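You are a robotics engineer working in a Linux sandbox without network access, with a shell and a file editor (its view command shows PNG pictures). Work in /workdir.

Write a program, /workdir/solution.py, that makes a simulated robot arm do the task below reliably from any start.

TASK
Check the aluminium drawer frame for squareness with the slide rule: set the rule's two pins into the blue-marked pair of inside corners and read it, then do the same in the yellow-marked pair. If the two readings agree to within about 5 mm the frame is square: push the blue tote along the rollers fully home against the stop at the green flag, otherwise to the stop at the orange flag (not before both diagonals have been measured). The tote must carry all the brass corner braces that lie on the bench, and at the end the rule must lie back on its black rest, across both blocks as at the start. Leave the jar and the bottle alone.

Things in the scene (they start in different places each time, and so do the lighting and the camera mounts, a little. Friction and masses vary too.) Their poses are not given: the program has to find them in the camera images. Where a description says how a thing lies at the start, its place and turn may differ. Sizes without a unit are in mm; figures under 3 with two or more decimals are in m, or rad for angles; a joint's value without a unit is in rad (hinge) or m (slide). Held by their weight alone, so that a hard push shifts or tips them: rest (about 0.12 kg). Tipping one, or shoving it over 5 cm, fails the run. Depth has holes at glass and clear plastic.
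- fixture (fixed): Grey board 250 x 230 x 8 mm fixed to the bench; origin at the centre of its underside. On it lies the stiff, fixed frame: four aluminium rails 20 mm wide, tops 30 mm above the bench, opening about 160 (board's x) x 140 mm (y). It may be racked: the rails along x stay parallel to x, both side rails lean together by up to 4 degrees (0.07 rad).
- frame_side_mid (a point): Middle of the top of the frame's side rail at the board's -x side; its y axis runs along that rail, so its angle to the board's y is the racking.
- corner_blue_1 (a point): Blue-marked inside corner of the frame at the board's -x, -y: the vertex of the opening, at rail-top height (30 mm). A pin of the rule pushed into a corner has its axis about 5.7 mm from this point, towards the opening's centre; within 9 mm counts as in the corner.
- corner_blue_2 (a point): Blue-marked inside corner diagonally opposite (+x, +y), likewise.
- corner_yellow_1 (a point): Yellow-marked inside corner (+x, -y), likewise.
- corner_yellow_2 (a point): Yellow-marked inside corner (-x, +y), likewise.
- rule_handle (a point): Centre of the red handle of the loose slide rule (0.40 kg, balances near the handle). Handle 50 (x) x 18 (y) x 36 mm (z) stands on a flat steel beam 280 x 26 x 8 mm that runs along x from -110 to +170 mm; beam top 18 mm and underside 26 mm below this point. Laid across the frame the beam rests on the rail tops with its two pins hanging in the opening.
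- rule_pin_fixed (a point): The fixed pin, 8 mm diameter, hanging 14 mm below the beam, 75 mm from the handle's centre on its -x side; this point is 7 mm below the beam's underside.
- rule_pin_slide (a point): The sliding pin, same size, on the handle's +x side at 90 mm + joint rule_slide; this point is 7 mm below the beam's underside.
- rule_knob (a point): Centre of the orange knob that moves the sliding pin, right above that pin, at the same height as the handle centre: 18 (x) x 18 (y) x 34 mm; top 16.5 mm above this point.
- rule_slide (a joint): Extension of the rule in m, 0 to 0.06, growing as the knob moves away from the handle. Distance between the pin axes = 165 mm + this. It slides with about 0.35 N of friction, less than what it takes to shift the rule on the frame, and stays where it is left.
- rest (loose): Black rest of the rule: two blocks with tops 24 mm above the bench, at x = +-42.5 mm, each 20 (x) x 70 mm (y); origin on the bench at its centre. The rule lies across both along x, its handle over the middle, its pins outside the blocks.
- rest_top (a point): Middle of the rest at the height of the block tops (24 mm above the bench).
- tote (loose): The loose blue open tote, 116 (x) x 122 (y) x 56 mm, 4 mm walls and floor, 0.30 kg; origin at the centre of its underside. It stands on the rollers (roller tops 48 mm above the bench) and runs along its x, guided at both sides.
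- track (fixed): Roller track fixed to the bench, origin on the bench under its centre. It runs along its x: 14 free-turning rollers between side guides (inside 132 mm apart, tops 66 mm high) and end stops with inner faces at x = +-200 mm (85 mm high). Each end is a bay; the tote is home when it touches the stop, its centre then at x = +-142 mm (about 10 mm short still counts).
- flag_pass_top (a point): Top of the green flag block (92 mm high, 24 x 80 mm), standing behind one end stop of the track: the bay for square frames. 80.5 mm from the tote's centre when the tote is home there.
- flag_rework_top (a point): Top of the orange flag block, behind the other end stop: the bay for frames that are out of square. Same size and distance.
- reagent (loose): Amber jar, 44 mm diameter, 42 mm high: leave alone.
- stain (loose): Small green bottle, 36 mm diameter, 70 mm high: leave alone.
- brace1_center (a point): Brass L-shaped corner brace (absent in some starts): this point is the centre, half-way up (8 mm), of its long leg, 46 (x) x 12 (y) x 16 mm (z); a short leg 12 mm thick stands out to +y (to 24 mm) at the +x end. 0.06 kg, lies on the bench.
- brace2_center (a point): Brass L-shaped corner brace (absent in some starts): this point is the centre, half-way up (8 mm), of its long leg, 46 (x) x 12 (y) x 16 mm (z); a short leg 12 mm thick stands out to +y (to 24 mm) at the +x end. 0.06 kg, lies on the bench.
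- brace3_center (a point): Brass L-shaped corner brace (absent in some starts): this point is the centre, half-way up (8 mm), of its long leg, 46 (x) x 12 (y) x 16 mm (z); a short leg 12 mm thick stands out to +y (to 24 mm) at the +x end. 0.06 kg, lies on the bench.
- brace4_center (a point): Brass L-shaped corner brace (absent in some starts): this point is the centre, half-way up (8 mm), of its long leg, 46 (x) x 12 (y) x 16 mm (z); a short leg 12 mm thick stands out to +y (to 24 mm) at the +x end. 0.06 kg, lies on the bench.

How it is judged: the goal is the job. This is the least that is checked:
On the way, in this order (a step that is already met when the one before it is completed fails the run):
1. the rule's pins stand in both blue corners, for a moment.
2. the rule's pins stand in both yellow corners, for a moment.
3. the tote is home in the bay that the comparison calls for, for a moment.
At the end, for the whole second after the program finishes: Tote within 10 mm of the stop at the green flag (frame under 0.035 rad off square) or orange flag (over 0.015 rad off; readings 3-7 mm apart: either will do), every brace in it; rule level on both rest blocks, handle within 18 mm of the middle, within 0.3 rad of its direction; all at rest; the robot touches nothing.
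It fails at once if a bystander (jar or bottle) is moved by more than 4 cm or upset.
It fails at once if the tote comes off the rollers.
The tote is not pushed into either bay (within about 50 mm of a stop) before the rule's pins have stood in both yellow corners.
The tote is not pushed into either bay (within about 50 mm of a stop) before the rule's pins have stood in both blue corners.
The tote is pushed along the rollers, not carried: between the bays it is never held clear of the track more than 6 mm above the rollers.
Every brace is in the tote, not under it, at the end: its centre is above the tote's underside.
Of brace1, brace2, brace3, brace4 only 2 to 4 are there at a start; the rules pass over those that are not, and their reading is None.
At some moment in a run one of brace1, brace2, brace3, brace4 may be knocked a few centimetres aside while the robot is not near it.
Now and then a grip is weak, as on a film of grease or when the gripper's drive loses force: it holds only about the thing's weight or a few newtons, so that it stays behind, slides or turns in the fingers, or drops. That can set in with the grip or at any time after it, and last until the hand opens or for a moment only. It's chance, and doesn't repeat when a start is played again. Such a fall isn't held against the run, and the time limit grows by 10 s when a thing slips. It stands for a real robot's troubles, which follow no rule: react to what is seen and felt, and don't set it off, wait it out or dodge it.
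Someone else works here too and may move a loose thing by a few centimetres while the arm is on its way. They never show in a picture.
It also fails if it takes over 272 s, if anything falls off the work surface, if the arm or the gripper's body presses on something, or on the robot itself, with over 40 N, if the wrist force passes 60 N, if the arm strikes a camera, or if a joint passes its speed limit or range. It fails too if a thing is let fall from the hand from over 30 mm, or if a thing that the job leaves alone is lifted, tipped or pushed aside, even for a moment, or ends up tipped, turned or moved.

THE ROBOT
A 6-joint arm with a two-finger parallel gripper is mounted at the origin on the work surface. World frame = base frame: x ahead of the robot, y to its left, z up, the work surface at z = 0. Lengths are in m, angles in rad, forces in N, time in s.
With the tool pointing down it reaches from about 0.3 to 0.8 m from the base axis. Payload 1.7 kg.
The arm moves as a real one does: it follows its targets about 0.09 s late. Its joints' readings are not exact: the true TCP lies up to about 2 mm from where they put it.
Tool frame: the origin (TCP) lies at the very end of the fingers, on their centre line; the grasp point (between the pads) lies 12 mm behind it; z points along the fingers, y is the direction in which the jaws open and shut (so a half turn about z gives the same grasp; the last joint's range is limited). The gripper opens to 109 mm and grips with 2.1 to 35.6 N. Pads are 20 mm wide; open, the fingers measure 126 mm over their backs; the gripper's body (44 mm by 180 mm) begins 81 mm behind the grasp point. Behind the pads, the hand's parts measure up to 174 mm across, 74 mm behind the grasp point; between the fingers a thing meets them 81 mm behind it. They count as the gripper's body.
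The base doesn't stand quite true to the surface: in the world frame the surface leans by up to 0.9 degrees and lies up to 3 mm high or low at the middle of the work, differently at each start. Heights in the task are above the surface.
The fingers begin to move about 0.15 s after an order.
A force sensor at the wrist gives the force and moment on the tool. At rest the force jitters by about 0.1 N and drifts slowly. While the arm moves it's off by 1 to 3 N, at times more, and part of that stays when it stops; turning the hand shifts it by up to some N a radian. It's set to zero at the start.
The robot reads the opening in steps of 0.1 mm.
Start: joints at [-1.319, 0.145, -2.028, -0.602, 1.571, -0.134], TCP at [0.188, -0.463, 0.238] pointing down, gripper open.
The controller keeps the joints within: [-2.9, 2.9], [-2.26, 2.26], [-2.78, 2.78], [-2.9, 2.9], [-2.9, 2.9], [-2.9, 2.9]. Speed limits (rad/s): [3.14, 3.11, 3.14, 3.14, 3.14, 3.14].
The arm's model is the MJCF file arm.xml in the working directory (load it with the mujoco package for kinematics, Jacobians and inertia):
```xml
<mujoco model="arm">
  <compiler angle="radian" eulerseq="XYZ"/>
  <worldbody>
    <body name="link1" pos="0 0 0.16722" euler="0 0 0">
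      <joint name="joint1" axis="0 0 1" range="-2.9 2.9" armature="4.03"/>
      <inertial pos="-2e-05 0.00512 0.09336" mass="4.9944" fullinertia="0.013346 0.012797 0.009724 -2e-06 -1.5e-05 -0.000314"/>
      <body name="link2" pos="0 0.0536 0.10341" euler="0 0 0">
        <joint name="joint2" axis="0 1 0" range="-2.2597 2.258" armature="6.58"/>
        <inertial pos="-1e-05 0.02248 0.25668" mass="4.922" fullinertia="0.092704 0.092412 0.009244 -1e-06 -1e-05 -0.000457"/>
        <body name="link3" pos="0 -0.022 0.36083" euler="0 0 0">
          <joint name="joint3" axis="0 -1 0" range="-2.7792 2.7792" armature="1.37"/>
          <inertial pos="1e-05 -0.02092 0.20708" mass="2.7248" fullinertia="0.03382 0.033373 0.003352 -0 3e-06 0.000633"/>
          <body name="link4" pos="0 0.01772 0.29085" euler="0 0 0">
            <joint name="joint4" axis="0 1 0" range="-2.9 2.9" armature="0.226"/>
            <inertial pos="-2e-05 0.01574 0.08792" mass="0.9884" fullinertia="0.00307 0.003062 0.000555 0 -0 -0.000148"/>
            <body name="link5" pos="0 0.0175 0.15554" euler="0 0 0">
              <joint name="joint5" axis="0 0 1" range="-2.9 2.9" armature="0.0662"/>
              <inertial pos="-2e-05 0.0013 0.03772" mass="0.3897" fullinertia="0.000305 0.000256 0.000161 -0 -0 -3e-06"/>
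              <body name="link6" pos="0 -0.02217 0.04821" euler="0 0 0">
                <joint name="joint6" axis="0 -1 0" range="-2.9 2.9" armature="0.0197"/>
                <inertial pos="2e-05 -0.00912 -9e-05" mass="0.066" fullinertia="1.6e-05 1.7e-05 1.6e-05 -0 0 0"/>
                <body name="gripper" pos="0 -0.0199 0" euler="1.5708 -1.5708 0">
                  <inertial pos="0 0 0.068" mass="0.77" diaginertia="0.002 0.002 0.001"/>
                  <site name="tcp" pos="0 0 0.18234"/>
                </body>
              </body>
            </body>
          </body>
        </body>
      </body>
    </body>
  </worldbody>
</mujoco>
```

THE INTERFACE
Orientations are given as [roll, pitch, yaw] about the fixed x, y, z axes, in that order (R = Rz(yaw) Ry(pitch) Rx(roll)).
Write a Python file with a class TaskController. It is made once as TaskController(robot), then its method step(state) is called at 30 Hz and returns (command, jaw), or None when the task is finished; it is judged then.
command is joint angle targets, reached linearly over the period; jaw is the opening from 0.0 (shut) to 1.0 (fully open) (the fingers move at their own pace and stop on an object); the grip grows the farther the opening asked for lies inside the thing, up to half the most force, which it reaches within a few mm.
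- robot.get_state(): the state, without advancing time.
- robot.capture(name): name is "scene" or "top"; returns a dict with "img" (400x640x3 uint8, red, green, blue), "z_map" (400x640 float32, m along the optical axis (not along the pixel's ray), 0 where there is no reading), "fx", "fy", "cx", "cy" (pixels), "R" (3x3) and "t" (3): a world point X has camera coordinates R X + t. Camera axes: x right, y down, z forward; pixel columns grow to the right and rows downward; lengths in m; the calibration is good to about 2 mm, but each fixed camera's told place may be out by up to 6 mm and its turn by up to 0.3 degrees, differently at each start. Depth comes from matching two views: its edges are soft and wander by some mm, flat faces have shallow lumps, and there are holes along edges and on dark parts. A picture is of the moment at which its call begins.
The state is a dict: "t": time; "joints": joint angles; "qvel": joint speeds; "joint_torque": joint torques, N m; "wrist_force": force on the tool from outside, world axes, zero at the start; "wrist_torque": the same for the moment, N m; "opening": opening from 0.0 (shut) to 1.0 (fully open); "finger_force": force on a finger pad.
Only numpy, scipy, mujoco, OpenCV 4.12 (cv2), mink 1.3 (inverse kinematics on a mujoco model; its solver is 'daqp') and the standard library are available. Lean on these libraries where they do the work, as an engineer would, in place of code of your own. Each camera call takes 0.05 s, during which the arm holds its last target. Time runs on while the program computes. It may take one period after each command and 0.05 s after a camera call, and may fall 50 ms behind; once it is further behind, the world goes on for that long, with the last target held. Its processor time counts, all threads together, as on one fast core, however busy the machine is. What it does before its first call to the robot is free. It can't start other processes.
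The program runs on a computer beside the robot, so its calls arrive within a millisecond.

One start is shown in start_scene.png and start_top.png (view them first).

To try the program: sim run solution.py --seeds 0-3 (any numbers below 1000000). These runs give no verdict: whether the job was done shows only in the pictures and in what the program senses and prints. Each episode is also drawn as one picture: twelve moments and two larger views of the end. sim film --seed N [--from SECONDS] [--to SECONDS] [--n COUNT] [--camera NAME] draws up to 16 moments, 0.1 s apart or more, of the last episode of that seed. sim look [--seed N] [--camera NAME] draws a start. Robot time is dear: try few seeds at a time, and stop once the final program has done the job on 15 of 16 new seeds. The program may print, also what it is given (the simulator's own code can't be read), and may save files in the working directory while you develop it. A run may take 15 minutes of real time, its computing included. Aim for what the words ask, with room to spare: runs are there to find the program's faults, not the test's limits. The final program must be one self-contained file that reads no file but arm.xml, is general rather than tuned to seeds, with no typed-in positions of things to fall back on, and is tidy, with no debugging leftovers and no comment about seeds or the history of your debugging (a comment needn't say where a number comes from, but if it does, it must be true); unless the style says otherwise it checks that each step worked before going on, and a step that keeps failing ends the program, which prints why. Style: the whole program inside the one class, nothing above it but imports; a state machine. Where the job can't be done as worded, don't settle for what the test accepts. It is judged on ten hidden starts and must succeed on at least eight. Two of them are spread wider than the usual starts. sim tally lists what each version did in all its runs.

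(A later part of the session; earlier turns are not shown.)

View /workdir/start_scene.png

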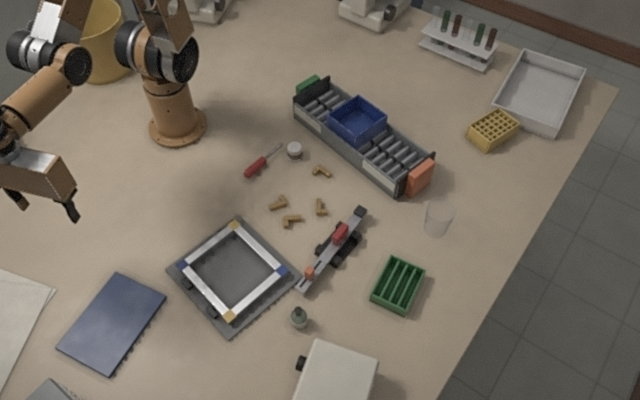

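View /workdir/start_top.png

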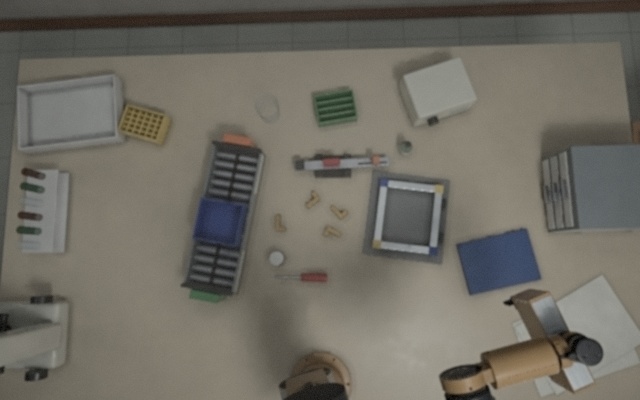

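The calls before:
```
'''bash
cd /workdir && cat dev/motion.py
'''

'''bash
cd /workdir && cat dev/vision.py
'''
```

```text

    # ------------------------------------------------------------------ arm and hand

    def tool_pose(self, joints):
        """Position and axes of the TCP in the bench frame."""
        self.data.qpos[:] = joints
        mujoco.mj_kinematics(self.model, self.data)
        site = self.data.site("tcp")
        return ((site.xpos - self.bench_origin) @ self.bench_rot + self.WORK_CENTRE,
                self.bench_rot.T @ site.xmat.reshape(3, 3))

    def solve(self, pos, rot, joints):
        """Joint angles for a TCP pose, by Newton steps from `joints`."""
        joints, jac = np.array(joints, float), np.zeros((6, 6))
        for _ in range(40):
            at, axes = self.tool_pose(joints)
            error = np.r_[self.bench_rot @ (pos - at), self.bench_rot @ Rotation.from_matrix(rot @ axes.T).as_rotvec()]
            if np.linalg.norm(error) < 1e-6:
                break
            mujoco.mj_comPos(self.model, self.data)
            mujoco.mj_jacSite(self.model, self.data, jac[:3], jac[3:], self.model.site("tcp").id)
            joints += np.clip(np.linalg.solve(jac.T @ jac + 1e-6 * np.eye(6), jac.T @ error), -0.3, 0.3)
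        if np.linalg.norm(error) > 1e-3 or np.any(abs(joints) > self.model.jnt_range[:, 1] - 0.04):
            raise self.Abort("a pose is out of the arm's reach")
        return joints

    def posture(self, pos, rot):
        """Joint angles for a TCP pose, with the elbow up and the wrist pointing outwards."""
        bearing = self.bearing(pos)
        return self.solve(pos, rot, [bearing, 0.3, -2.0, -0.73, np.pi / 2, self.wrap(bearing - self.bearing(rot[:, 0]))])

    def down(self, yaw):
        """Tool axes pointing down, with the jaws closing across the direction `yaw`."""
        return self.turn(yaw, 0, np.pi)

    def handy(self, yaw, *places):
        """`yaw` or its half turn, whichever keeps the last joint nearer mid-range.

        `places` are (position, further turn) pairs that the hand is to visit."""
        def strain(option):
            first = self.wrap(self.bearing(places[0][0]) - option)
            return max(abs(first + self.bearing(at) - self.bearing(places[0][0]) - more) for at, more in places)

        return min((yaw, yaw + np.pi), key=strain)

    @property
    def target(self):
        return self.tool_pose(self.command)[0]

    @property
    def tcp(self):
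        return self.tool_pose(self.sensed["joints"])[0]

    @property
    def force(self):
        return self.sensed["wrist_force"] @ self.bench_rot

    @property
    def gap(self):
        return self.sensed["opening"] * self.JAW_MAX

    def headroom(self, pos, rot):
        """The least room that wrist and gripper body have over what stands below them in a pose; -1 if out of reach."""
        try:
            self.posture(pos, rot)
        except self.Abort:
            return -1.0
        wrist = (self.data.body("link4").xpos - self.bench_origin) @ self.bench_rot + self.WORK_CENTRE
        body = np.array([(x, y, -0.09) for x in (-0.022, 0.022) for y in np.linspace(-0.09, 0.09, 7)]) @ rot.T + pos
        return min(at[2] - size - self.obstacles[np.linalg.norm(self.obstacles[:, :2] - at[:2], axis=1) < size + 0.02, 2]
                   .max(initial=0) for at, size in [(wrist, 0.06)] + [(at, 0.0) for at in body])

    def hand_boxes(self):
        """Boxes around the gripper's body and its two fingers."""
        pos, rot = self.tool_pose(self.sensed["joints"])
        return [self.box(pos, rot, (0, 0, -0.135), (0.050, 0.184, 0.100))] + [
            self.box(pos, rot, (0, side * (self.gap / 2 + 0.005), -0.045), (0.018, 0.010, 0.090)) for side in (-1, 1)]

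    def ease(self, duration):
        """Minimum-jerk progress from 0 to 1, one value per control period."""
        u = np.linspace(0, 1, int(np.ceil(duration / self.DT)) + 1)[1:]
        return u ** 3 * (10 - 15 * u + 6 * u * u)

    def wait(self, duration):
        for _ in range(round(duration / self.DT)):
            yield

    def settle(self, within=0.0006):
        """Wait for the arm to catch up with its target."""
        for _ in range(24):
            yield
            if np.linalg.norm(self.tcp - self.target) < within and abs(self.sensed["qvel"]).max() < 0.03:
                break

    def zero_force(self):
        """The force reading at rest, averaged over a few periods."""
        total = np.zeros(3)
        for _ in range(4):
            yield
            total += self.force
        return total / 4

    def travel(self, pos, rot):
        """Swing to a pose above everything on the bench, in joint space."""
        start, goal = self.command, self.posture(pos, rot)
        duration = abs(goal - start).max() / self.JOINT_SPEED
        for s in self.ease(max(duration, 1.15 * np.sqrt(duration), 0.1)):
            self.command = start + s * (goal - start)
            yield

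    def move(self, pos, rot=None, speed=0.2, limit=None, holding=0.0, bend=np.zeros(3)):
        """Move the TCP along a line, bent by `bend` half-way, at a mean `speed`.

        Returns False if a force over `limit` stopped it. With `holding`, the jaws must stay that wide."""
        start, axes = self.tool_pose(self.command)
        swing = np.zeros(3) if rot is None else Rotation.from_matrix(rot @ axes.T).as_rotvec()
        length, angle = np.linalg.norm(pos - start) + 2 * np.linalg.norm(bend), np.linalg.norm(swing)

        def waypoint(s, joints):
            return self.solve(start + s * (pos - start) + 4 * s * (1 - s) * bend,
                              Rotation.from_rotvec(s * swing).as_matrix() @ axes, joints)

        route = [self.command]
        for s in np.linspace(0.2, 1, 5):
            route.append(waypoint(s, route[-1]))
        joint_time = 5 * abs(np.diff(route, axis=0)).max() / self.JOINT_SPEED
        unloaded = self.force
        for s in self.ease(max(length / speed, 2.4 * np.sqrt(length), angle / (6 * speed), joint_time, 0.2)):
            self.command = waypoint(s, self.command)
            yield
            if self.gap < holding:
                raise self.Retry("the thing slipped out of the fingers")
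            if limit and np.linalg.norm(self.force - unloaded) > limit:
                self.command = self.solve(self.tcp - 0.001 * (pos - start) / length,
                                          self.tool_pose(self.sensed["joints"])[1], self.command)
                yield from self.wait(0.2)
                return False
        return True

    def creep(self, direction, reach, unloaded, limit, give=np.zeros(3)):
        """Inch along `direction` until the opposing force passes `limit`; returns where, or None.

        Meanwhile the hand gives way to any force along the unit vector `give`."""
        start, axes = self.tool_pose(self.command)
        stride = 0.004 * self.DT
        for distance in np.arange(0, reach, stride):
            self.command = self.solve(start + distance * direction, axes, self.command)
            yield
            load = self.force - unloaded
            if -load @ direction > limit:
                contact = self.tcp
                self.command = self.solve(start + ((contact - start) @ direction - 0.0003) * direction,
                                          axes, self.command)
                return contact
            start = start + give * stride * np.sign(load @ give) * np.clip(abs(load @ give) - 0.5, 0, 1)
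        return None

    def set_jaws(self, gap):
        self.jaw = float(np.clip(gap / self.JAW_MAX, 0, 1))

    def work_jaws(self, gap):
        """Order an opening and wait until the fingers have stopped."""
        self.set_jaws(gap)
        yield from self.wait(0.27)
        for _ in range(30):
            before = self.gap
            yield from self.wait(0.07)
            if abs(self.gap - before) < 0.0003:
                break

    def rise(self):
        """Lift the hand to travelling height."""
        if self.target[2] < self.TRAVEL_Z - 0.02:
            yield from self.move(np.r_[self.target[:2], self.TRAVEL_Z], speed=0.25)
```

```text

    # ------------------------------------------------------------------ geometry

    @staticmethod
    def heading(yaw):
        return np.array([np.cos(yaw), np.sin(yaw), 0.0])

    @staticmethod
    def bearing(v):
        return np.arctan2(v[1], v[0])

    @staticmethod
    def wrap(angle, period=2 * np.pi):
        return (angle + period / 2) % period - period / 2

    @staticmethod
    def turn(yaw, pitch=0.0, roll=0.0):
        return Rotation.from_euler("xyz", [roll, pitch, yaw]).as_matrix()

    def box(self, origin, rot, centre, size):
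        """The eight corners of a box given in the frame (origin, rot)."""
        return (self.CORNERS * size + centre) @ rot.T + origin

    # ------------------------------------------------------------------ cameras

    def mount_camera(self, name):
        """Fit the bench plane in a camera's depth and express the camera in that plane's frame.

        Returns the plane's normal as this camera sees it in the robot's frame."""
        shot = self.robot.capture(name)
        rows, cols = np.indices(shot["z_map"].shape)
        rays = np.dstack([(cols - shot["cx"]) / shot["fx"], (rows - shot["cy"]) / shot["fy"],
                          np.ones(rows.shape)]).astype(np.float32)
        pts = (rays * shot["z_map"][..., None] - shot["t"]) @ shot["R"]
        reach = np.hypot(pts[..., 0], pts[..., 1])
        near = (shot["z_map"] > 0) & (abs(pts[..., 2]) < 0.03) & (pts[..., 0] > 0.2) & (reach < 0.9)
        flat = pts[near] - self.WORK_CENTRE
        design = np.c_[flat[:, :2], np.ones(len(flat))]
        keep = np.ones(len(flat), bool)
        for band in (0.008, 0.005, 0.004, 0.004):
            plane = np.linalg.lstsq(design[keep], flat[keep, 2], rcond=None)[0]
            keep = abs(design @ plane - flat[:, 2]) < band
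        normal = np.array([-plane[0], -plane[1], 1.0])
        level = Rotation.align_vectors([self.UP], [normal])[0].as_matrix()
        eye = -shot["R"].T @ shot["t"] - self.WORK_CENTRE - plane[2] * self.UP
        self.cameras[name] = SimpleNamespace(
            rot=shot["R"] @ level.T, eye=level @ eye + self.WORK_CENTRE, scale=1.0, rays=rays,
            focal=np.array([shot["fx"], shot["fy"]]), centre=np.array([shot["cx"], shot["cy"]]),
            bench=np.flatnonzero(near)[keep][::20])
        return normal

    def shift_camera(self, cam, seen, true):
        """Correct a camera by the plane similarity that takes the points `seen` to `true`."""
        a, b = seen[:, 0] + 1j * seen[:, 1], true[:, 0] + 1j * true[:, 1]
        gain = np.vdot(a - a.mean(), b - b.mean()) / np.vdot(a - a.mean(), a - a.mean())
        foot = (complex(*cam.eye[:2]) - a.mean()) * gain + b.mean()
        cam.eye = np.array([foot.real, foot.imag, cam.eye[2] * abs(gain)])
        cam.rot = cam.rot @ self.turn(np.angle(gain)).T
        cam.scale *= abs(gain)

    @staticmethod
    def project(cam, pts):
        local = (pts - cam.eye) @ cam.rot.T
        return local[..., :2] / local[..., 2:] * cam.focal + cam.centre

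    def silhouette(self, cam, boxes):
        """Mask of the pixels that the boxes cover."""
        mask = np.zeros(cam.rays.shape[:2], np.uint8)
        for corners in boxes:
            cv2.fillConvexPoly(mask, cv2.convexHull(self.project(cam, corners).round().astype(np.int32)), 1)
        return mask > 0

    def view(self, name, frames=2):
        """Average some pictures into colour maps, a point cloud and a mask of what the robot leaves clear."""
        cam = self.cameras[name]
        shots = [self.robot.capture(name) for _ in range(frames)]
        hits = sum((s["z_map"] > 0).astype(np.float32) for s in shots)
        depth = sum(s["z_map"] for s in shots) / np.maximum(hits, 1) * np.float32(cam.scale)
        pts = (cam.rays * depth[..., None]) @ cam.rot.astype(np.float32) + cam.eye.astype(np.float32)
        pts[hits == 0] = np.nan
        hidden = ((pts[..., 2] > 0.135) | self.silhouette(cam, self.hand_boxes())).astype(np.uint8)
        rgb = sum(s["img"].astype(np.float32) for s in shots) / frames
        grey = cv2.cvtColor(rgb, cv2.COLOR_RGB2GRAY)
        # The camera resolves colour more coarsely than brightness: match the two before comparing channels.
        rgb += (cv2.GaussianBlur(grey, (0, 0), 1.9) - grey)[..., None]
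        rgb /= self.bench_light(rgb, pts[..., 2], cam)
        r, g, b = cv2.split(rgb)
        return SimpleNamespace(
            cam=cam, pts=pts, height=pts[..., 2], clear=cv2.dilate(hidden, np.ones((5, 5))) == 0,
            rgb=rgb, grey=grey, red=r - g + 0.4 * (b - g), yellow=np.maximum((r + g) / 2 - b, -0.01),
            blue=1 - (r + g + 0.1) / (2 * b + 0.1))

    @staticmethod
    def bench_light(rgb, height, cam):
        """The bare bench's colour around each pixel, to divide out tint and shade; glare is not counted as light."""
        usual = np.median(rgb.reshape(-1, 3)[cam.bench], axis=0)
        small = rgb[::4, ::4] / usual
        bare = (cv2.blur(np.nan_to_num(abs(height), nan=1.0), (9, 9))[::4, ::4] < 0.005) & (
            np.ptp(small, axis=2) < 0.12 * small.mean(axis=2))
        sums = cv2.GaussianBlur(np.dstack([small, np.ones_like(small[..., 0])]) * bare[..., None], (0, 0), 4)
        light = (sums[..., :3] + 0.01) / (sums[..., 3:] + 0.01)
        light /= np.maximum(light.mean(axis=2, keepdims=True), 1)
        return cv2.resize(light * usual, rgb.shape[1::-1])

    def blobs(self, view, mask, least):
        """Connected patches of a mask within reach: their centre, area in square metres and points."""
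        labels, _ = ndimage.label(mask & view.clear & np.isfinite(view.height))
        found = []
        for index, window in enumerate(ndimage.find_objects(labels), 1):
            inside = labels[window] == index
            if inside.sum() < least:
                continue
            pts = view.pts[window][inside].astype(float)
            at = np.median(pts, axis=0)
            if at[0] > 0.1 and 0.2 < np.hypot(*at[:2]) < 0.9 and at[2] > -0.01:
                pixel = np.linalg.norm(at - view.cam.eye) / view.cam.focal[0]
                found.append(SimpleNamespace(at=at, area=len(pts) * pixel ** 2, pts=pts,
                                             rgb=view.rgb[window][inside].mean(axis=0)))
        return found

    def draw(self, cam, boxes, origin, shape, blur):
        """How much of each pixel the boxes' upper faces and their sides cover, blurred like the camera."""
        fine = 4
        canvas = np.zeros((shape[0] * fine, shape[1] * fine, 3), np.uint8)
        outlines = [(((self.project(cam, b) - origin + 0.5) * fine - 0.5) * 16).round().astype(np.int32)
                    for b in boxes]
        for outline in outlines:
            cv2.fillConvexPoly(canvas, cv2.convexHull(outline), (0, 255, 0), cv2.LINE_8, 4)
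        for outline, corners in zip(outlines, boxes):
            upper = outline[np.argsort(corners[:, 2])[4:]]
            cv2.fillConvexPoly(canvas, cv2.convexHull(upper), (255, 0, 0), cv2.LINE_8, 4)
        cover = cv2.resize(canvas, shape[::-1], interpolation=cv2.INTER_AREA)[..., :2]
        return cv2.GaussianBlur(cover.astype(np.float32) / 255, (0, 0), blur)

    def fit(self, views, maps, model, guesses, steps, margin=5, blur=2.1, rounds=5):
        """Fit a box model to colour maps by Gauss-Newton, from the most promising guesses.

        `model(pose)` gives a list of parts, each a list of boxes of one colour. The strength of
        each part's top and sides is solved for, since it depends on the light. Pose entries whose
        step is 0 stay fixed. Returns the pose, the share of the maps' variance that it explains,
        the weakest part's strength and the share of that part which is in sight."""
        guesses, steps = np.atleast_2d(guesses).astype(float), np.asarray(steps, float)
        spans = [np.array(parts).reshape(len(guesses), -1, 3) for parts in zip(*map(model, guesses))]
        patches = []
        for view, image in zip(views, maps):
            for part, span in enumerate(spans):
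                pixels = self.project(view.cam, span.reshape(-1, 3))
                size = np.array(image.shape[::-1])
                low = np.clip(np.floor(pixels.min(axis=0)).astype(int) - margin, 0, size - 2)
                high = np.clip(np.ceil(pixels.max(axis=0)).astype(int) + margin, low + 2, size)
                window = np.s_[low[1]:high[1], low[0]:high[0]]
                patches.append((view.cam, part, low, image[window], view.clear[window]))

        def compare(pose):
            parts, errors = model(pose), []
            strength, sight = np.zeros((2, len(spans)))
            for cam, part, low, image, clear in patches:
                cover = self.draw(cam, parts[part], low, image.shape, blur)
                basis, data = np.c_[cover[clear], np.ones(clear.sum())], image[clear]
                gains = np.linalg.solve(basis.T @ basis + 1e-3 * np.eye(3), basis.T @ data)
                gains[:2] = np.maximum(gains[:2], 0)
                errors.append(data - basis @ gains)
                seen = basis[:, :2].sum(axis=0)
                strength[part] = max(strength[part], gains[:2] @ seen / (seen.sum() + 1e-6))
                sight[part] = max(sight[part], seen.sum() / (cover.sum() + 1e-6))
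            return np.concatenate(errors), strength, sight

        def cost(pose):
            return np.sum(compare(pose)[0] ** 2)

        def refine(pose):
            moves = np.diag(steps)[steps > 0]
            for _ in range(rounds):
                slope = np.array([compare(pose + m)[0] - compare(pose - m)[0] for m in moves]) / 2
                normal = slope @ slope.T
                damping = (1e-3 * np.trace(normal) / len(moves) + 1e-9) * np.eye(len(moves))
                change = np.clip(-np.linalg.solve(normal + damping, slope @ compare(pose)[0]), -4, 4)
                pose = pose + change @ moves
                if abs(change).max() < 0.1:
                    break
            return pose

        pose = min(map(refine, sorted(guesses, key=cost)[:3]), key=cost)
        errors, strength, sight = compare(pose)
        spread = sum(np.var(image[clear]) * clear.sum() for *_, image, clear in patches if clear.any())
        weakest = np.argmin(strength)
        return SimpleNamespace(pose=pose, score=1 - errors @ errors / (spread + 1e-9),
                               strength=strength[weakest], sight=sight[weakest])

    # ------------------------------------------------------------------ finding things

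    def find_marks(self, view):
        """Centres of the frame's corner marks: blue, blue, yellow, yellow."""
        level = (view.height > 0.018) & (view.height < 0.042)
        contrast = view.blue - cv2.GaussianBlur(view.blue, (0, 0), 7)
        blue, yellow = ([pair for pair in itertools.combinations([b.at for b in self.blobs(view, mask & level, 6)], 2)
                         if abs(np.linalg.norm(pair[0] - pair[1]) - 0.24) < 0.03]
                        for mask in (contrast > 0.06, contrast < -0.045))

        def misfit(marks):
            a, b, c, d = np.array(marks)[:, :2]
            sides = sorted(np.linalg.norm([a - c, a - d], axis=1))
            return np.linalg.norm(a + b - c - d) + abs(sides[0] - 0.16) + abs(sides[1] - 0.18)

        sets = [b + y for b in blue for y in yellow]
        if not sets or misfit(min(sets, key=misfit)) > 0.05:
            raise self.Retry("the frame's four corner marks are not in sight")
        ring = np.array(min(sets, key=misfit))[[0, 2, 1, 3]]
        ring[:, 2] = self.RAIL_TOP
        for _ in range(2):
            rails = [self.trace_rail(view, ring[i - 1], ring[i]) for i in range(4)]
            for i in range(4):
                (a, u), (b, v) = rails[i], rails[(i + 1) % 4]
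                ring[i] = a + u * np.cross(b - a, v)[2] / np.cross(u, v)[2]
        return ring[[0, 2, 1, 3]]

    def trace_rail(self, view, start, end):
        """Centre line (point, direction) of the bright rail that runs roughly from start to end."""
        side = self.heading(self.bearing(end - start) + np.pi / 2)
        along, across = np.linspace(0.15, 0.85, 48), np.arange(-0.020, 0.0201, 0.00025)
        pixels = self.project(view.cam, start + along[:, None, None] * (end - start) + across[:, None] * side)
        strip = ndimage.map_coordinates(view.grey, [pixels[..., 1], pixels[..., 0]], order=3, prefilter=False)
        slope = np.gradient(strip.reshape(4, 12, -1).mean(axis=1), axis=1)
        half = len(across) // 2
        rising, falling = slope[:, :half].argmax(axis=1), half + slope[:, half:].argmin(axis=1)
        lean, offset = np.polyfit(along.reshape(4, 12).mean(axis=1), (across[rising] + across[falling]) / 2, 1)
        return start + offset * side, end - start + lean * side

    def find_flags(self, view):
        """Centres of the tops of the green and the orange flag."""
        tall = (view.height > 0.075) & (view.height < 0.11)
        green, orange = ([b.pts.mean(axis=0) for b in self.blobs(view, mask & tall, 60)]
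                         for mask in (view.red < -0.11, view.red > 0.1))

        def misfit(pair):
            return abs(np.linalg.norm(pair[0] - pair[1]) - 2 * self.FLAG_X)

        pairs = list(itertools.product(green, orange))
        if not pairs or misfit(min(pairs, key=misfit)) > 0.03:
            raise self.Retry("the two flags are not in sight")
        rough = min(pairs, key=misfit)
        rot = self.turn(self.bearing(rough[0] - rough[1]))

        def flag(pose):
            return [[self.box(pose, rot, (0, 0, -0.004), (0.024, 0.080, 0.008))]]

        return np.array([self.fit([view], [image], flag, [*at[:2], self.FLAG_TOP], [1e-3, 1e-3, 0]).pose
                         for at, image in zip(rough, (-view.red, view.red))])

    def fit_tote(self, views, guesses):
        """Fit the tote's pose (x, y); the guides fix its turn."""
        def tote(pose):
            return [[self.box(np.r_[pose, 0], self.track.rot, (0, 0, 0.080), (0.116, 0.122, 0.048))]]

        maps = [np.clip((v.blue - 0.15) / 0.25, 0, 1) for v in views]
        return self.fit(views, maps, tote, guesses, [1e-3, 1e-3], blur=1.5)

    def find_tote(self, top):
        blue = [b for b in self.blobs(top, (top.blue > 0.27) & (top.height > 0.04), 200)
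                if abs((b.at - self.track.centre) @ self.track.rot[:, 1]) < 0.05]
        if not blue:
            raise self.Retry("the tote is not in sight on the track")
        return np.r_[self.fit_tote([top], max(blue, key=lambda b: b.area).at[:2]).pose, 0]

    def find_rest(self, views, held):
        """Pose (x, y, yaw) of the rest near where it was last seen, with the rule at `held` masked out.

        Depth finds its blocks under any light; its black outline is sharper unless glare washes it out."""
        def blocks(pose):
            return [[self.box(np.r_[pose[:2], 0], self.turn(pose[2]), (x, 0, 0.012), (0.020, 0.070, 0.024))
                     for x in (-0.0425, 0.0425)]]

        def whole(pose):
            return [[self.box(np.r_[pose[:2], 0], self.turn(pose[2]), (0, 0, 0.002), (0.105, 0.070, 0.004))] + blocks(pose)[0]]

        views = [self.without_rule(view, held) for view in views]
        low = [SimpleNamespace(**{**vars(view), "clear": view.clear & (view.height < 0.034)}) for view in views]
        heights = [np.nan_to_num(view.height) / self.REST_TOP for view in views]
        shifts, steps = np.arange(-0.042, 0.043, 0.014), [1e-3, 1e-3, 0.02]
        rough = self.fit(low, heights, blocks, [self.rest + (x, y, 0) for x in shifts for y in shifts], steps, blur=1.5)
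        rough = self.fit(low, heights, blocks, rough.pose, steps, blur=1.5)
        col, row = self.project(views[0].cam, np.r_[rough.pose[:2], 0]).astype(int)
        bench = np.percentile(views[0].grey[max(row - 25, 0):row + 25, max(col - 25, 0):col + 25], 70)
        dark = np.clip((0.85 - views[0].grey / bench) / 0.35, 0, 1)
        fine = self.fit(views[:1], [dark], whole, rough.pose, steps, margin=5, blur=1.0)
        self.note("rest", rough.pose - self.rest, rough.score, rough.strength, fine.pose - self.rest, fine.score)
        if rough.score < 0.25 or rough.strength < 0.35:
            return None
        return fine.pose if fine.score > 0.66 and np.linalg.norm((fine.pose - rough.pose)[:2]) < 0.012 else rough.pose

    def rule_parts(self, pose):
        """Handle and knob of a rule at pose = (x, y, z, yaw, pitch, roll, extension)."""
        rot = self.turn(*pose[3:6])
        return [[self.box(pose[:3], rot, 0, (0.050, 0.018, 0.036))],
                [self.box(pose[:3], rot, (self.KNOB_X + pose[6], 0, -0.0005), (0.018, 0.018, 0.034))]]

    def without_rule(self, view, pose):
        """The view with the rule at `pose` masked out."""
        beam = self.box(pose[:3], self.turn(*pose[3:6]), (0.030, 0, -0.022), (0.284, 0.030, 0.010))
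        hidden = self.silhouette(view.cam, [beam] + [part[0] for part in self.rule_parts(pose)])
        return SimpleNamespace(**{**vars(view), "clear": view.clear & ~hidden})

    def fit_rule(self, views, guesses, free):
        """Fit the entries of the rule's pose named in `free`: x, y, z, (t)urn, (p)itch, (e)xtension."""
        steps = [step * (name in free) for name, step in zip("xyztpre", (1e-3,) * 3 + (0.01,) * 3 + (1e-3,))]
        return self.fit(views, [v.red for v in views], self.rule_parts, guesses, steps, margin=7, rounds=7)

    def rule_roll(self, views, pose):
        """The roll at which the beam best agrees with the depth pictures."""
        beam = np.array([(x, y, -0.022) for x in np.linspace(-0.08, 0.16, 49) for y in (-0.009, 0, 0.009)
                         if abs(x) > 0.03 and abs(x - self.KNOB_X - pose[6]) > 0.015])

        def conflict(roll):
            pts = beam @ self.turn(pose[3], pose[4], roll).T + pose[:3]
            total = 2 * np.clip(-pts[:, 2], 0, 0.02).mean()
            for view in views:
                cols, rows = self.project(view.cam, pts).round().astype(int).T
                seen = view.pts[rows.clip(0, view.pts.shape[0] - 1), cols.clip(0, view.pts.shape[1] - 1)]
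                beyond = np.linalg.norm(seen - view.cam.eye, axis=1) - np.linalg.norm(pts - view.cam.eye, axis=1)
                total += np.nan_to_num(np.minimum(abs(beyond + 0.003), 0.02), nan=0.005).mean()
            return total

        rolls = np.radians(np.arange(-120, 121, 10))
        return min(rolls, key=conflict)

    def find_rule(self, top, scene):
        """Pose of the rule, wherever and however it lies, and the height of the support if it lies flat on one."""
        reddish = self.blobs(top, (top.red > 0.08) & (top.height < 0.125), 8)
        handles = [b for b in reddish if 0.001 < b.area < 0.0045 and b.rgb[2] > b.rgb[1]]
        knobs = [b for b in reddish if b.area < 0.0018]
        fits = []
        for handle, knob in itertools.product(handles, knobs):
            span = knob.at - handle.at
            length = np.linalg.norm(span)
            if self.KNOB_X - 0.012 < length < self.KNOB_X + 0.072:
                guesses = [[*handle.at, self.bearing(span), 0, roll, length - self.KNOB_X] for roll in (0, np.pi / 2)]
                fits.append(self.fit_rule([top, scene], guesses, "xyztpe"))
        if not fits or max(f.score for f in fits) < 0.6:
            raise self.Retry("the rule is not in sight")
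        pose = max(fits, key=lambda f: f.score).pose
        if self.rest is None:
            self.rest = pose[[0, 1, 3]]
        pose[5] = self.rule_roll([top, scene], pose)
        if abs(pose[5]) > self.FALLEN:
            pose = self.fit_rule([top, scene], pose, "xyztpe").pose
            pose[5] = self.rule_roll([top, scene], pose)
            return pose, None
        pose[5] = 0
        for _ in range(2):
            # Depth gives the height and pitch of the beam; with those, the top camera's colour gives the rest.
            local = np.vstack([(v.pts[v.clear & (v.height > 0.008)] - pose[:3]) @ self.turn(*pose[3:6]) for v in (top, scene)])
            x, y, z = (local + (0, 0, 0.018)).T
            bare = ((abs(y) < 0.005) & (abs(z) < 0.018) & (x > -0.078) & (x < 0.160) & (abs(x) > 0.036)
                    & (abs(x - self.KNOB_X - pose[6]) > 0.020))
            if bare.sum() < 50:
                raise self.Retry("the rule's beam is not in sight")
            slope, rise = np.polyfit(x[bare], z[bare], 1)
            pose[[2, 4]] += rise, -slope
            pose = self.fit_rule([top], pose, "xyte").pose
        self.note("rule raw", pose, max(f.score for f in fits))
        for place, reach, support in ((self.rest, 0.04, self.REST_TOP), (self.marks.mean(axis=0), 0.05, self.RAIL_TOP)):
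            if (np.linalg.norm(pose[:2] - place[:2]) < reach and abs(pose[4]) < 0.045
                    and -0.009 < pose[2] - self.HANDLE_RISE - support < 0.007):
                pose[[2, 4]] = support + self.HANDLE_RISE, 0
                return pose, support
        return pose, None

    def brace_frame(self, pose):
        """Origin and axes of a brace at pose = (x, y, z of its support, yaw, index of the way it lies)."""
        pitch, roll, rise = self.BRACE_LIES[int(pose[4])]
        return pose[:3] + rise * self.UP, self.turn(pose[3], pitch, roll)

    def brace_parts(self, pose):
        origin, rot = self.brace_frame(pose)
        return [[self.box(origin, rot, *leg) for leg in self.BRACE_LEGS]]

    def brace_points(self, pose):
        """Points spread evenly through the brace."""
        origin, rot = self.brace_frame(pose)
        return self.brace_cloud @ rot.T + origin

    def fit_braces(self, views, guesses):
        """Fit one brace, or several at once whose poses are strung together."""
        def braces(poses):
            return [[box for pose in poses.reshape(-1, 5) for box in self.brace_parts(pose)[0]]]

        steps = np.tile([1e-3, 1e-3, 0, 0.05, 0], np.shape(guesses)[-1] // 5)
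        return self.fit(views, [v.yellow for v in views], braces, guesses, steps, margin=4)

    def find_braces(self, top, scene):
        """Poses of the braces that lie outside the tote."""
        brass = (top.yellow > 0.07) & (top.red < 0.4 * top.yellow + 0.03) & (top.height < 0.125)
        braces = []
        for patch in self.blobs(top, brass, 30):
            summit = np.percentile(patch.pts[:, 2], 90)
            if (patch.area > 0.0055 or summit < 0.006 or self.in_tote(patch.at, 0.0)
                    or np.linalg.norm(self.marks - patch.at, axis=1).min() < 0.015):
                continue
            found = self.orient_brace([top, scene], patch, summit, (0, 1))
            crowded = found.score < 0.9 and patch.area > 0.0013 and summit < 0.023
            cluster = self.split_cluster(top, patch) if crowded else []
            if len(cluster) > 1:
                found = self.fit_braces([top, scene], np.ravel(cluster))
            elif summit > 0.017 and found.score < 0.95:
                standing = self.orient_brace([top, scene], patch, summit, (2, 3, 4))
                found = standing if standing.score > found.score + 0.02 else found
            self.note("brace", found.pose, found.score, found.strength, patch.area, summit)
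            if found.score > 0.3 and found.strength > 0.1:
                braces += list(self.fit_braces([top], found.pose).pose.reshape(-1, 5))
        return braces

    def split_cluster(self, top, patch):
        """Rough poses of flat braces that touch each other: the fewest templates that add up to the patch."""
        centre = np.r_[patch.pts[:, :2].mean(axis=0), 0]
        axis = np.arange(-24, 25) * 0.003
        grid = np.array([(x, y, 0) for x in axis for y in axis]) + centre
        distance = cKDTree(patch.pts[:, :2]).query(grid[:, :2])[0]
        samples, places = grid[distance < 0.012], grid[distance < 0.003]
        pixels = self.project(top.cam, samples + 0.011 * self.UP)
        seen = ndimage.map_coordinates(top.yellow, [pixels[:, 1], pixels[:, 0]], order=1)
        cells = np.rint((samples - places[:, None])[..., :2] / 0.003).astype(int).clip(-24, 24) + 24
        poses, templates = [], []
        for yaw, lie in itertools.product(np.arange(24) * np.pi / 12, (0, 1)):
            local = (grid - centre) @ self.brace_frame(np.array([0, 0, 0, yaw, lie]))[1]
            cover = sum(np.prod(ndtr((np.divide(size, 2) - (local - at)) / 0.007)[:, :2]
                                - ndtr((-np.divide(size, 2) - (local - at)) / 0.007)[:, :2], axis=1)
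                        for at, size in self.BRACE_LEGS).reshape(49, 49).astype(np.float32)
            templates.append(cover[cells[..., 0], cells[..., 1]])
            poses += [[*place, yaw, lie] for place in places]
        templates = np.vstack(templates)
        keep = np.argsort(-templates @ seen)[:2500]
        templates, poses = templates[keep], np.array(poses)[keep]
        overlap, match = templates @ templates.T, templates @ seen
        own = np.diag(overlap)
        apart = overlap < 0.55 * np.sqrt(own * own[:, None])

        def best_pair(fixed):
            """The two templates that, added to the fixed ones, explain most; and what is left unexplained."""
            energy = own + 2 * overlap[fixed].sum(axis=0)
            explained = ((match + match[:, None] + match[fixed].sum()) ** 2
                         / (energy + energy[:, None] + 2 * overlap + overlap[np.ix_(fixed, fixed)].sum()))
            free = apart[fixed].all(axis=0)
            explained *= apart & free & free[:, None]
            return fixed + list(np.unravel_index(explained.argmax(), explained.shape)), seen @ seen - explained.max()

        chosen, left = [np.argmax(match ** 2 / own)], seen @ seen - np.max(match ** 2 / own)
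        for count in (2, 3, 4):
            trial = chosen
            for _ in range(count - 1):
                trial, less = best_pair(trial[len(trial) - count + 2:])
            if less > 0.6 * left:
                break
            chosen, left = trial, less
        return poses[chosen]

    def orient_brace(self, views, patch, summit, lies):
        """The best-fitting pose of a single brace on a patch, among the given ways of lying."""
        guesses = []
        for lie, yaw in itertools.product(lies, np.arange(16) * np.pi / 8):
            pose = np.array([0, 0, 0, yaw, lie])
            pts = self.brace_points(pose)
            support = summit - pts[:, 2].max()
            pose[:3] = *(patch.pts.mean(axis=0) - pts.mean(axis=0))[:2], support if support > 0.004 else 0
            guesses.append(pose)
        return self.fit_braces(views, guesses)

    def in_tote(self, pts, margin):
        """Whether points lie over the tote's floor, at least `margin` from its walls."""
        local = abs((pts - self.tote) @ self.track.rot)
        return (local[..., 0] < 0.054 - margin) & (local[..., 1] < 0.057 - margin)

    def find_obstacles(self, top):
        """Points of all that stands on the bench."""
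        solid = top.pts[(cv2.blur(np.nan_to_num(top.height), (3, 3)) > 0.008) & (top.height < 0.135)]
        # Glass gives no depth: count it as bottle-high.
        glass = cv2.morphologyEx(np.isnan(top.height).astype(np.uint8), cv2.MORPH_OPEN, np.ones((4, 4))) > 0
        rays = top.cam.rays[glass] @ top.cam.rot
        glass = top.cam.eye + rays * ((0.03 - top.cam.eye[2]) / rays[:, 2:])
        glass[:, 2] = 0.07
        # Too low for depth: thin steel, known by its tint, and the board and the rest's plate, known by their size.
        tint = cv2.morphologyEx(np.maximum(top.blue, 0), cv2.MORPH_TOPHAT, np.ones((11, 11)))
        low = [top.pts[(tint > 0.025) & (top.height < 0.008)]]
        side = max(self.marks[2:] - self.marks[0], key=np.linalg.norm)
        for centre, yaw, size in ((self.marks.mean(axis=0), self.bearing(side), (0.250, 0.230)),
                                  (np.r_[self.rest[:2], 0], self.rest[2], (0.105, 0.070))):
            grid = np.meshgrid(*(np.linspace(-s / 2, s / 2, int(s / 0.004)) for s in size), [0])
            low.append(np.reshape(grid, (3, -1)).T @ self.turn(yaw).T + centre)
        low = np.vstack(low)
        low[:, 2] = 0.009
        pts = np.vstack([solid, glass, low])
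        return pts[(pts[:, 0] > 0.15) & (np.hypot(pts[:, 0], pts[:, 1]) < 1.0)]
```

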